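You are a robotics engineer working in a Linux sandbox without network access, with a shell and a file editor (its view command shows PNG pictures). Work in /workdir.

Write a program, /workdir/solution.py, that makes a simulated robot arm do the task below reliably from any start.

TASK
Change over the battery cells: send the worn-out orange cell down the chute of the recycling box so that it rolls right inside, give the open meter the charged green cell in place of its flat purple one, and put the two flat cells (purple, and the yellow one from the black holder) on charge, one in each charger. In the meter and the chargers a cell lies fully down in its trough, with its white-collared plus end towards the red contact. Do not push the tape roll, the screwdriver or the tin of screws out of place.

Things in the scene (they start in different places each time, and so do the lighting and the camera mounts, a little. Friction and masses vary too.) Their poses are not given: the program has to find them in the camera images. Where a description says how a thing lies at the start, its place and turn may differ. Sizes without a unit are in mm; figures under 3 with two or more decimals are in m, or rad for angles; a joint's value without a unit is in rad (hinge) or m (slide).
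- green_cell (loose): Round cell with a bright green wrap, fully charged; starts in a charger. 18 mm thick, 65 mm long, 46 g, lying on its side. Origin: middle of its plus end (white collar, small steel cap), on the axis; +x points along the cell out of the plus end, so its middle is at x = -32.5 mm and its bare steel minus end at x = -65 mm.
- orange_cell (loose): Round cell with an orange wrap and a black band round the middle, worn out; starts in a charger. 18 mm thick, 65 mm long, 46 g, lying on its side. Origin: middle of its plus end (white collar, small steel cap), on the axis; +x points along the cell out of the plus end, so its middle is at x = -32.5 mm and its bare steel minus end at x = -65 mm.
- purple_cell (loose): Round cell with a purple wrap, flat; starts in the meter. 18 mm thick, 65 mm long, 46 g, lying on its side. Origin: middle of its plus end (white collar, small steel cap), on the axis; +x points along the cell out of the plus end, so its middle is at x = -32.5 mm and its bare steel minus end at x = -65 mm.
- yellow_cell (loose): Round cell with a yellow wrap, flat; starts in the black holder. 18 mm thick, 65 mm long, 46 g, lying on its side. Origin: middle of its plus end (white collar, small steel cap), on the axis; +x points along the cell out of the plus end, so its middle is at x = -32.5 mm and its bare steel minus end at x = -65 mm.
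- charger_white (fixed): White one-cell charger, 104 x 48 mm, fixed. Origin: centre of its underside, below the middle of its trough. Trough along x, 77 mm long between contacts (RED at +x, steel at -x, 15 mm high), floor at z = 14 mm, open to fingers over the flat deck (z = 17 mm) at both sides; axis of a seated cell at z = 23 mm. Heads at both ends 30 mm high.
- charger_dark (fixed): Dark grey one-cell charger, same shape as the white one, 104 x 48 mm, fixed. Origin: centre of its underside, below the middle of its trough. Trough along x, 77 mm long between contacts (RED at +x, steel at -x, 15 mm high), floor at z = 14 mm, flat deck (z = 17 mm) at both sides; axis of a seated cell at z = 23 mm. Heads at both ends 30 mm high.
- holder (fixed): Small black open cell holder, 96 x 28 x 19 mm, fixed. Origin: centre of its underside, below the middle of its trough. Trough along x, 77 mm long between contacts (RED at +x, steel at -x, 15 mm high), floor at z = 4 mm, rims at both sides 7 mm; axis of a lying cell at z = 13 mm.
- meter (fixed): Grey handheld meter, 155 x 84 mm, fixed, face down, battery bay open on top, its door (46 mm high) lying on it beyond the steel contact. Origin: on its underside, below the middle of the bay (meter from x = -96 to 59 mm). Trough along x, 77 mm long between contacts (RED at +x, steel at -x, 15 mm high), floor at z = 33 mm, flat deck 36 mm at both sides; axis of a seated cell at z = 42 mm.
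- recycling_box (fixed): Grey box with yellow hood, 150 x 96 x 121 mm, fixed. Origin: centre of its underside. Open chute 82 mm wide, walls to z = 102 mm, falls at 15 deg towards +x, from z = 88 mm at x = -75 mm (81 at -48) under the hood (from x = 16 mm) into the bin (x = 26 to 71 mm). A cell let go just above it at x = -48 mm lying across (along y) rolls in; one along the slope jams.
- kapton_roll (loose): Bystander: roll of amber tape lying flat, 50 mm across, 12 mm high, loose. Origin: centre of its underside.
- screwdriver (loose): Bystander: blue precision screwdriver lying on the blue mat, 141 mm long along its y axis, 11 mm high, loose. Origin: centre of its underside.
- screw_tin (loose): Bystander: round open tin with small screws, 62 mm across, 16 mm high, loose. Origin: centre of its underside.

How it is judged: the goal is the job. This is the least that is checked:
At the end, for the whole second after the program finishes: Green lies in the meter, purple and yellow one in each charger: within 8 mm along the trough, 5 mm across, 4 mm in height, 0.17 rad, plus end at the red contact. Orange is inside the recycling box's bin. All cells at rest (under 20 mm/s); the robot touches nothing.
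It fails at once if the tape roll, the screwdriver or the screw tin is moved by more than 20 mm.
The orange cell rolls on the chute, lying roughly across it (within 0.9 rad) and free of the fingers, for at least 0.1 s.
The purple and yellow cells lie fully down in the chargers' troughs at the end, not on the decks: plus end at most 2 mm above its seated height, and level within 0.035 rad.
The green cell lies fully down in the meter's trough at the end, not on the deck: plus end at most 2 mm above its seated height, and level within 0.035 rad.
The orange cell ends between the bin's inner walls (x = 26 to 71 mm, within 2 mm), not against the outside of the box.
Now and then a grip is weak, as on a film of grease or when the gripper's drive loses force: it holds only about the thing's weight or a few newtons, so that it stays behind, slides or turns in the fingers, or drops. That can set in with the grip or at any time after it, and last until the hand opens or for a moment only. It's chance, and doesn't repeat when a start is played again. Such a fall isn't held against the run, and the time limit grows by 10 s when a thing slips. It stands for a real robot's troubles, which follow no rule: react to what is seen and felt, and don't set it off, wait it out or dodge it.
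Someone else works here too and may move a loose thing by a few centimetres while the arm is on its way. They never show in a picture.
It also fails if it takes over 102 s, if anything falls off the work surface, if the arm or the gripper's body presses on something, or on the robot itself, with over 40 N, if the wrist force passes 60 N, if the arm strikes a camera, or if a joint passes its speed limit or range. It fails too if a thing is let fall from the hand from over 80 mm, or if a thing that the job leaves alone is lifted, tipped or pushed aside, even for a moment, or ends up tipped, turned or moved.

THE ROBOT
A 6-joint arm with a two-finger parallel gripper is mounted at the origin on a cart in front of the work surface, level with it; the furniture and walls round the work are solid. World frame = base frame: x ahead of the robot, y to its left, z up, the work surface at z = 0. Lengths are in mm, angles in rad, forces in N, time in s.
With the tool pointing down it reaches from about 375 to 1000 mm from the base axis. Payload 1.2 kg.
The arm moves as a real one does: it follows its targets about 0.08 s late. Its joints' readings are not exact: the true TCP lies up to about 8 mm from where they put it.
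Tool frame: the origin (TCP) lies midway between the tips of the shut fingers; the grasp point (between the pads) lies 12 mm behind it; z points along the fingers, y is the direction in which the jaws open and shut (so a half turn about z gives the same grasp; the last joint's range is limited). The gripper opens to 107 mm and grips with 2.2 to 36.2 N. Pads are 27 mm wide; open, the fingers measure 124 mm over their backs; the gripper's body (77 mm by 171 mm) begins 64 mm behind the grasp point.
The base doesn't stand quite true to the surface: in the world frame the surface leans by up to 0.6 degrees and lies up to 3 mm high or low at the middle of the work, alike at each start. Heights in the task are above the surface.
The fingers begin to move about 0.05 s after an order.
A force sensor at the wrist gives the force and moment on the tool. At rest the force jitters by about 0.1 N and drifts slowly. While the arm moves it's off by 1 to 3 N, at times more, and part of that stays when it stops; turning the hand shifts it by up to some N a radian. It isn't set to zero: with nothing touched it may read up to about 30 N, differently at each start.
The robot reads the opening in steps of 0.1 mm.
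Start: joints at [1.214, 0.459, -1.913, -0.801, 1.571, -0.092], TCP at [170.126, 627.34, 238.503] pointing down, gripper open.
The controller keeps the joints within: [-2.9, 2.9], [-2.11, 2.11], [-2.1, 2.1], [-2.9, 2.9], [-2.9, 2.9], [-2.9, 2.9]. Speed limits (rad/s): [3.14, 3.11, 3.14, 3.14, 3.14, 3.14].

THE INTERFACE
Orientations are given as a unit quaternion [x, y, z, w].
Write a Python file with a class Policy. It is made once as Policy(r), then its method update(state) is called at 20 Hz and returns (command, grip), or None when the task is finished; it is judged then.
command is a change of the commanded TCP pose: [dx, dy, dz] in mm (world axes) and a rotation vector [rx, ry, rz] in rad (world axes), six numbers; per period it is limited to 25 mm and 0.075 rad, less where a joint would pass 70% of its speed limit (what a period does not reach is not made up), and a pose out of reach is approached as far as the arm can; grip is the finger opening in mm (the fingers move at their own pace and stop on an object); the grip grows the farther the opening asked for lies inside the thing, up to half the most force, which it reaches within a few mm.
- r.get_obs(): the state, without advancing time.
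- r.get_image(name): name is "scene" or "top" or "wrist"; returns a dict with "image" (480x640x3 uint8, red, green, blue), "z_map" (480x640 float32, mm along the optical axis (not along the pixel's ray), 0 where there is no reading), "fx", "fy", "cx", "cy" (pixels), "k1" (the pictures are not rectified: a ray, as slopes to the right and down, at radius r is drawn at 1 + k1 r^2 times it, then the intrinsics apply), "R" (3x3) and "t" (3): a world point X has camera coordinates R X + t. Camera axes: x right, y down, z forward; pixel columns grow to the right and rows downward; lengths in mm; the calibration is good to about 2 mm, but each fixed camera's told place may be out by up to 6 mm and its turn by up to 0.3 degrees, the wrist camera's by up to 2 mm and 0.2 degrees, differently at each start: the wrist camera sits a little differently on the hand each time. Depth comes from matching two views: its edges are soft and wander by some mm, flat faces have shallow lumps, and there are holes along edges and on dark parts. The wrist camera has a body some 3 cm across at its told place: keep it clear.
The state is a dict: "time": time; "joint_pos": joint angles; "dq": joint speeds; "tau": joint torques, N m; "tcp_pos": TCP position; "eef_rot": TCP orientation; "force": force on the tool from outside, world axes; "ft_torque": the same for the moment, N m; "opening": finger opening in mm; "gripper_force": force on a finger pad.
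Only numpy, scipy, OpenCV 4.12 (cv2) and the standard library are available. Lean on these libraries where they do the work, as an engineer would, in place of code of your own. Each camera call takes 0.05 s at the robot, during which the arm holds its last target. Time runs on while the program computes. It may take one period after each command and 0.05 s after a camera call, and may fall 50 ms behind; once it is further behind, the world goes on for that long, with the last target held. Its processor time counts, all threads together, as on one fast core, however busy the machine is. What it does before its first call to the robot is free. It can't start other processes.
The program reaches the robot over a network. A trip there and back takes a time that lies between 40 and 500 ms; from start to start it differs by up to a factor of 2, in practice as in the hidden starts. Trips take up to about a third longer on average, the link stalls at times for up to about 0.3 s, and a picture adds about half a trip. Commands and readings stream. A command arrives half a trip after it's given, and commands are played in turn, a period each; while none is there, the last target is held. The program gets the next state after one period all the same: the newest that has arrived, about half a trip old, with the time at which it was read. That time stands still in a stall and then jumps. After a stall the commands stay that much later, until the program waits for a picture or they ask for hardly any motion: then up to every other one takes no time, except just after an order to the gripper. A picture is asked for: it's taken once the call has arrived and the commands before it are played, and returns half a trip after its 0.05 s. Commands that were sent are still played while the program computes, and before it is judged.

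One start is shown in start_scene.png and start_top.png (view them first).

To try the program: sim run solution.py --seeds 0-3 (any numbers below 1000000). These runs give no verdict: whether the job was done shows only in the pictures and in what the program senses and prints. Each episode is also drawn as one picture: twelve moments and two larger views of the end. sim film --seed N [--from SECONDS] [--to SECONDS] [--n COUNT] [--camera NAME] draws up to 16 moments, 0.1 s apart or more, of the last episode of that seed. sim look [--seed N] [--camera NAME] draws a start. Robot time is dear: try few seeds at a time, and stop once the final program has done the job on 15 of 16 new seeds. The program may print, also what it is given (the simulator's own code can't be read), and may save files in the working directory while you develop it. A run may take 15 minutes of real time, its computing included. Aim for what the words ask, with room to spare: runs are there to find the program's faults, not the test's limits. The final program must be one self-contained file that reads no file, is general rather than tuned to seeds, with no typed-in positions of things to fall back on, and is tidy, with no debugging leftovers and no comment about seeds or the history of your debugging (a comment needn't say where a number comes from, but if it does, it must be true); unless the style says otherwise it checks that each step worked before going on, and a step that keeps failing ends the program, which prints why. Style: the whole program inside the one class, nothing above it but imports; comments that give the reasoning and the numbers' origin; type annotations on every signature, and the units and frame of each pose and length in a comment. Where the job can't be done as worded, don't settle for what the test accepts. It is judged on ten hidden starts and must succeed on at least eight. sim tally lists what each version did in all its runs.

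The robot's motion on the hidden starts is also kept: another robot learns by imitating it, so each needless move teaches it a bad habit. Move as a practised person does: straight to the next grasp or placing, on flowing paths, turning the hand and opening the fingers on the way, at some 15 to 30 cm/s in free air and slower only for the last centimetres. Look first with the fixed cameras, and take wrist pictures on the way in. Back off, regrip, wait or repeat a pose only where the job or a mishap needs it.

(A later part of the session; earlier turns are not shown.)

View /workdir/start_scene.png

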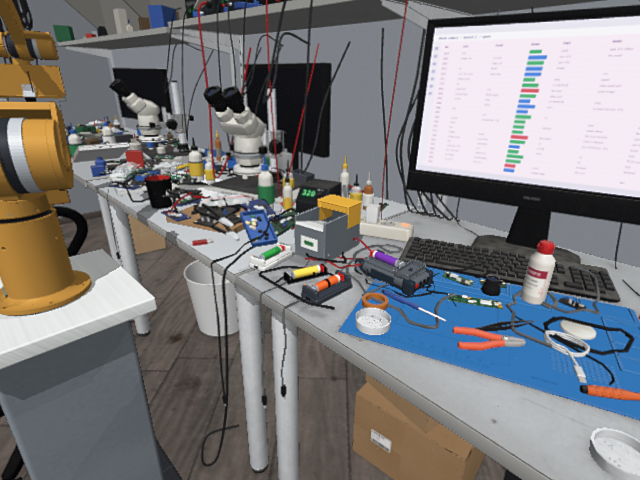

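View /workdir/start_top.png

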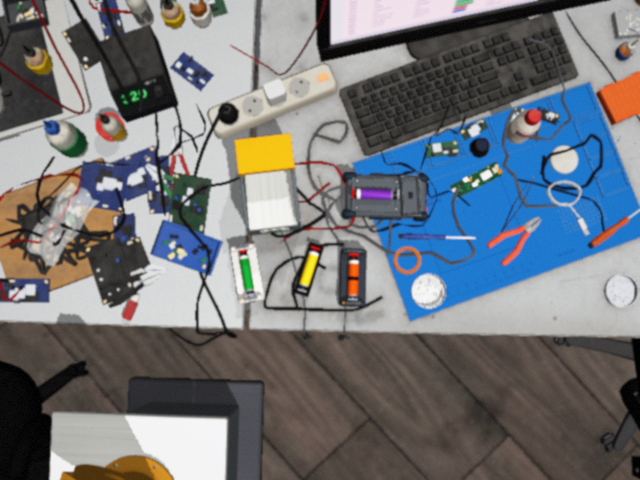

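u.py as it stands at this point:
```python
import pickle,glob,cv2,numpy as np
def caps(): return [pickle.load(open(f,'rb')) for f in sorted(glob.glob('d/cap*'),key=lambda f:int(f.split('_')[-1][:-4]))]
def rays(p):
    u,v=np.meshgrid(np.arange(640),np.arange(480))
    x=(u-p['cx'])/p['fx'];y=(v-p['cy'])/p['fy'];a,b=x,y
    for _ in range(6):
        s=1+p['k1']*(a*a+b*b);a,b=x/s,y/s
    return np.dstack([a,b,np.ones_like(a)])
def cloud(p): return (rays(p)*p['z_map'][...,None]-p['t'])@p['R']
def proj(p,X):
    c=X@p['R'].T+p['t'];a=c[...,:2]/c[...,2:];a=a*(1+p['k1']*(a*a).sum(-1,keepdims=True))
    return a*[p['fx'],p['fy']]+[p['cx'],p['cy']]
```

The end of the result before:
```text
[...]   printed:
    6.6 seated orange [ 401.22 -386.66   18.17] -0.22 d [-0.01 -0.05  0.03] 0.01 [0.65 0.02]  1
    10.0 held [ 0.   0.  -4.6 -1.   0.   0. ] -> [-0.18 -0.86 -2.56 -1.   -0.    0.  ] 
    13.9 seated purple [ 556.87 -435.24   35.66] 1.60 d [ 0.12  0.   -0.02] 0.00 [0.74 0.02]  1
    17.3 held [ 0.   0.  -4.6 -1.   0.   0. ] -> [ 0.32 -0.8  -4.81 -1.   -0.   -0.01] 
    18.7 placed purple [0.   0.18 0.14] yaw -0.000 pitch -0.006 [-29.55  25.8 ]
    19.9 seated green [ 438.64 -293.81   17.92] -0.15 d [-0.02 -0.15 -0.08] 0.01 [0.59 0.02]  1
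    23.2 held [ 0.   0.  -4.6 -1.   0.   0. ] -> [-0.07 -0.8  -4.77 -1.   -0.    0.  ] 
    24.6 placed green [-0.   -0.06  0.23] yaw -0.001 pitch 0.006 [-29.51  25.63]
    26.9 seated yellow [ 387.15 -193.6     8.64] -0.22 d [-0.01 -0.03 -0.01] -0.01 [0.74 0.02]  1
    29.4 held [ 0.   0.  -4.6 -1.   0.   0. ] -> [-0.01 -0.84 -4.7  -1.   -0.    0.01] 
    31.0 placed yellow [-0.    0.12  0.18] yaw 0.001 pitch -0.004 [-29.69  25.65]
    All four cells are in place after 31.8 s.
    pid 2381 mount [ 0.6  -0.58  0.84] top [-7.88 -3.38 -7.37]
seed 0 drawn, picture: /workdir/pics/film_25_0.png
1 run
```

View /workdir/pics/film_25_0.png

```bash
cd /workdir; cat > pl.py <<'E'
from u import *
import sys
np.set_printoptions(suppress=True,precision=2,linewidth=170)
pics,log,sites=pickle.load(open(f'd/run_{sys.argv[1]}.pkl','rb'))
t=np.array([l[0]['time'] for l in log]);P=np.array([l[0]['tcp_pos'] for l in log]);F=np.array([l[0]['force'] for l in log])
v=np.r_[0,np.linalg.norm(np.diff(P,axis=0),axis=1)/np.maximum(np.diff(t),1e-3)]
im=np.full((900,1900,3),255,np.uint8)
def line(y,o,k,c): cv2.polylines(im,[np.c_[t/t[-1]*1880+10,o-y*k].astype(np.int32)],False,c,1,cv2.LINE_AA); cv2.line(im,(0,o),(1900,o),(200,200,200))
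line(P[:,2],300,1,(255,0,0));line(v,650,1,(0,0,255));line(np.array([l[0]['opening'] for l in log]),780,1,(0,150,0));line(np.array([l[0]['gripper_force'] for l in log]),780,1,(150,0,150));line(F[:,2]-F[0,2],860,5,(0,0,0))
for a in range(int(t[-1])): cv2.putText(im,str(a),(int(a/t[-1]*1880+10),890),0,.4,0)
for p in pics: cv2.circle(im,(int(p['obs']['time']/t[-1]*1880+10),660),3,0,-1)
cv2.imwrite('a.png',im)
ims=[p['image'][...,::-1].copy() for p in pics[3:]]
for i,p in zip(ims,pics[3:]): cv2.putText(i,'%.1f'%p['obs']['time'],(5,30),0,1,(0,0,255),2)
ims=[cv2.resize(i,(480,360),interpolation=cv2.INTER_AREA) for i in ims][:20];ims+=[ims[0]*0]*(-len(ims)%4)
cv2.imwrite('b.png',np.vstack([np.hstack(ims[i:i+4]) for i in range(0,len(ims),4)]))
if len(sys.argv)>2:
  for st,p,g in log:
    if float(sys.argv[2])<st['time']<float(sys.argv[3]): print(round(st['time'],2),p,st['tcp_pos'],st['force'],g,round(st['opening'],1),round(st['gripper_force'],1))
E
python3 pl.py 2381 6 8.6
```

View /workdir/a.png

View /workdir/b.png

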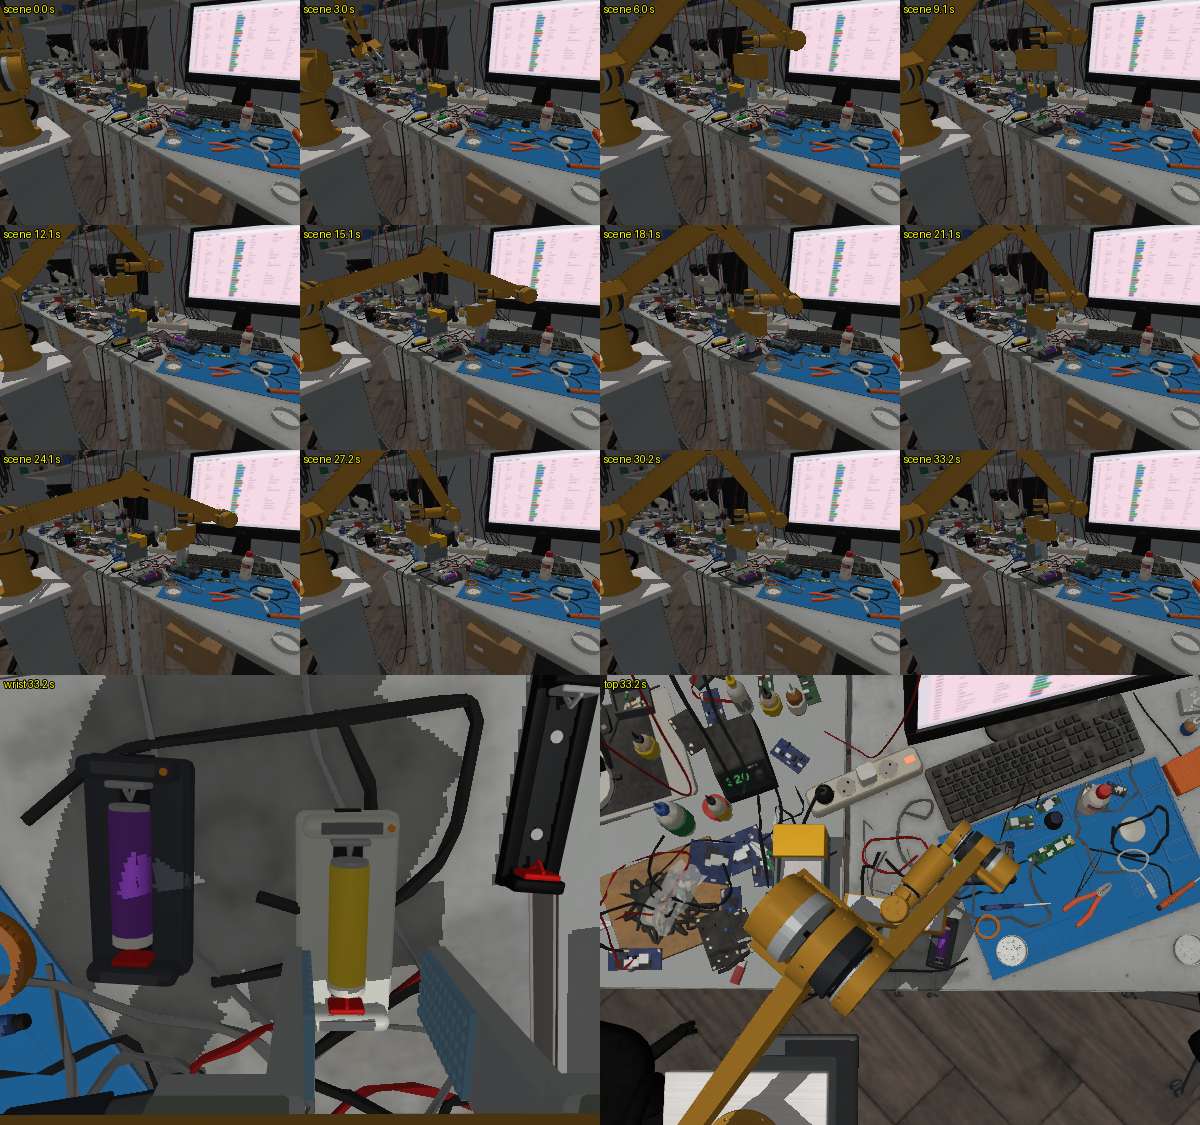

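```text
6.02 [ 409.89 -384.42  103.95] [ 411.42 -385.17  139.08] [  4.17  13.52 -26.61] 38.0 38.0 0.0
6.07 [ 409.59 -384.23   94.46] [ 410.19 -385.75  129.31] [  4.47  13.99 -26.83] 38.0 38.0 0.0
6.12 [ 409.34 -383.96   86.43] [ 409.71 -386.18  118.7 ] [  4.3   13.49 -27.28] 38.0 38.0 0.0
6.17 [ 409.11 -383.69   80.08] [ 409.4  -385.95  107.92] [  4.24  13.09 -27.05] 38.0 38.0 0.0
6.21 [ 408.92 -383.47   75.43] [ 409.22 -385.37   99.37] [  4.22  13.24 -27.6 ] 38.0 38.0 0.0
6.26 [ 408.78 -383.31   72.29] [ 408.89 -384.73   90.28] [  3.87  13.18 -27.86] 38.0 38.0 0.0
6.32 [ 408.69 -383.2    70.39] [ 408.62 -384.03   81.85] [  3.96  13.35 -27.51] 38.0 38.0 0.0
6.37 [ 408.64 -383.15   69.41] [ 408.52 -383.57   76.65] [  4.47  13.48 -28.07] 38.0 38.0 0.0
6.42 [ 408.62 -383.12   69.01] [ 408.51 -383.28   73.19] [  3.96  13.81 -28.16] 38.0 38.0 0.0
6.47 [ 408.61 -383.12   68.91] [ 408.57 -383.16   71.18] [  4.21  13.68 -27.65] 38.0 38.0 0.0
6.52 [ 408.61 -383.12   68.9 ] [ 408.66 -383.15   70.24] [  4.3   13.55 -27.67] 38.0 38.0 0.0
6.57 [ 408.49 -383.18   68.29] [ 408.76 -383.21   69.99] [  4.39  13.54 -27.55] 38.0 38.0 0.0
6.74 [ 407.98 -383.42   65.86] [ 408.84 -383.26   69.88] [  4.48  13.88 -27.37] 38.0 38.0 0.0
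6.79 [ 406.96 -383.91   60.99] [ 408.83 -383.26   69.84] [  4.5  13.8 -27.3] 38.0 38.0 0.0
6.84 [ 405.56 -384.58   54.29] [ 408.87 -383.29   69.46] [  4.58  13.75 -26.97] 38.0 38.0 0.0
6.89 [ 404.05 -385.3    47.05] [ 408.8  -383.45   67.81] [  4.79  13.81 -25.93] 38.0 38.0 0.0
6.94 [ 402.71 -385.94   40.37] [ 408.23 -383.88   64.02] [  4.73  13.86 -26.28] 38.0 38.0 0.0
6.99 [ 401.78 -386.39   35.03] [ 407.01 -384.48   57.96] [  4.97  13.62 -26.75] 38.0 38.0 0.0
7.04 [ 401.33 -386.61   31.3 ] [ 405.29 -385.06   50.45] [  4.58  13.39 -26.82] 38.0 38.0 0.0
7.09 [ 401.22 -386.66   28.7 ] [ 403.43 -385.51   42.75] [  4.09  14.09 -27.3 ] 38.0 38.0 0.0
7.14 [ 401.22 -386.66   26.45] [ 401.85 -385.79   36.08] [  4.27  14.04 -27.22] 38.0 38.0 0.0
7.19 [ 401.22 -386.66   24.2 ] [ 400.87 -385.97   31.2 ] [  4.49  14.02 -27.74] 38.0 38.0 0.0
7.23 [ 401.22 -386.66   21.95] [ 400.56 -386.08   28.5 ] [  4.68  14.21 -28.07] 38.0 38.0 0.0
7.29 [ 401.22 -386.66   19.7 ] [ 400.55 -386.16   26.08] [  4.45  13.64 -27.76] 38.0 38.0 0.0
7.34 [ 401.22 -386.66   17.5 ] [ 400.65 -386.28   24.46] [  4.93  13.41 -27.4 ] 38.0 38.0 0.0
7.39 [ 401.22 -386.66   15.59] [ 400.8  -386.45   22.79] [  4.56  13.85 -26.84] 38.0 38.0 0.0
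7.44 [ 401.22 -386.66   14.3 ] [ 400.94 -386.62   20.9 ] [  4.5   13.89 -27.62] 38.0 38.0 0.0
7.49 [ 401.22 -386.66   13.7 ] [ 401.02 -386.73   18.83] [  4.69  13.98 -27.01] 38.0 38.0 0.0
7.54 [ 401.22 -386.66   13.57] [ 401.02 -386.74   16.78] [  4.88  14.23 -27.61] 38.0 38.0 0.0
7.59 [ 401.22 -386.66   13.57] [ 400.96 -386.68   15.1 ] [  4.75  13.91 -27.81] 38.0 38.0 0.0
7.64 [ 401.22 -386.66   13.57] [ 400.9  -386.61   14.07] [  4.77  13.91 -27.79] 38.0 38.0 0.0
7.69 [ 401.22 -386.66   13.57] [ 400.9  -386.61   13.71] [  4.88  14.06 -27.6 ] 8.0 38.0 0.0
7.74 [ 401.22 -386.66   13.57] [ 400.94 -386.66   13.71] [  4.82  14.01 -27.49] 8.0 38.0 0.0
7.79 [ 401.22 -386.66   13.57] [ 400.96 -386.69   13.72] [  4.89  14.05 -27.61] 8.0 37.8 0.0
7.84 [ 401.22 -386.66   13.57] [ 400.98 -386.7    13.72] [  4.91  13.98 -27.48] 8.0 32.2 0.0
7.89 [ 401.22 -386.66   13.57] [ 401.01 -386.68   13.72] [  4.95  13.99 -27.46] 8.0 23.4 0.0
7.93 [ 401.22 -386.66   13.71] [ 401.14 -386.51   13.76] [  5.73  15.62 -26.62] 8.0 17.6 18.1
7.99 [ 401.22 -386.66   14.37] [ 401.18 -386.46   13.76] [  4.76  14.69 -26.99] 8.0 17.6 18.1
8.04 [ 401.22 -386.66   16.01] [ 401.18 -386.46   13.76] [  4.75  14.81 -26.98] 8.0 17.6 18.1
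8.09 [ 401.22 -386.66   19.01] [ 401.19 -386.46   13.77] [  4.79  14.94 -27.31] 8.0 17.6 18.1
8.14 [ 401.26 -386.55   23.57] [ 401.21 -386.63   14.04] [  4.59  13.9  -28.13] 8.0 17.8 5.7
8.19 [ 401.43 -386.03   29.71] [ 401.23 -386.68   15.19] [  4.72  14.16 -28.01] 8.0 18.0 2.3
8.24 [ 401.9  -384.64   37.29] [ 401.22 -386.7    17.7 ] [  4.4   13.54 -28.3 ] 8.0 17.6 18.1
8.29 [ 402.79 -382.     46.07] [ 401.2  -386.63   21.75] [  4.94  13.48 -28.69] 8.0 17.6 18.1
8.34 [ 404.17 -377.89   55.77] [ 401.21 -386.19   27.49] [  4.25  12.97 -27.85] 8.0 17.6 18.1
8.38 [ 406.02 -372.38   66.23] [ 401.42 -385.35   33.5 ] [  3.95  13.14 -27.96] 8.0 17.6 18.1
8.44 [ 408.24 -365.78   77.27] [ 402.21 -382.95   43.56] [  3.82  12.69 -28.39] 8.0 17.6 18.1
8.49 [ 410.67 -358.55   88.65] [ 403.46 -379.42   53.36] [  4.04  13.36 -27.71] 8.0 17.6 18.1
8.54 [ 413.18 -351.06  100.16] [ 405.22 -374.5    63.9 ] [  4.43  13.07 -28.45] 8.0 17.6 18.1
8.59 [ 415.72 -343.51  111.55] [ 407.39 -368.32   75.01] [  4.49  12.85 -28.86] 8.0 17.6 18.1
```

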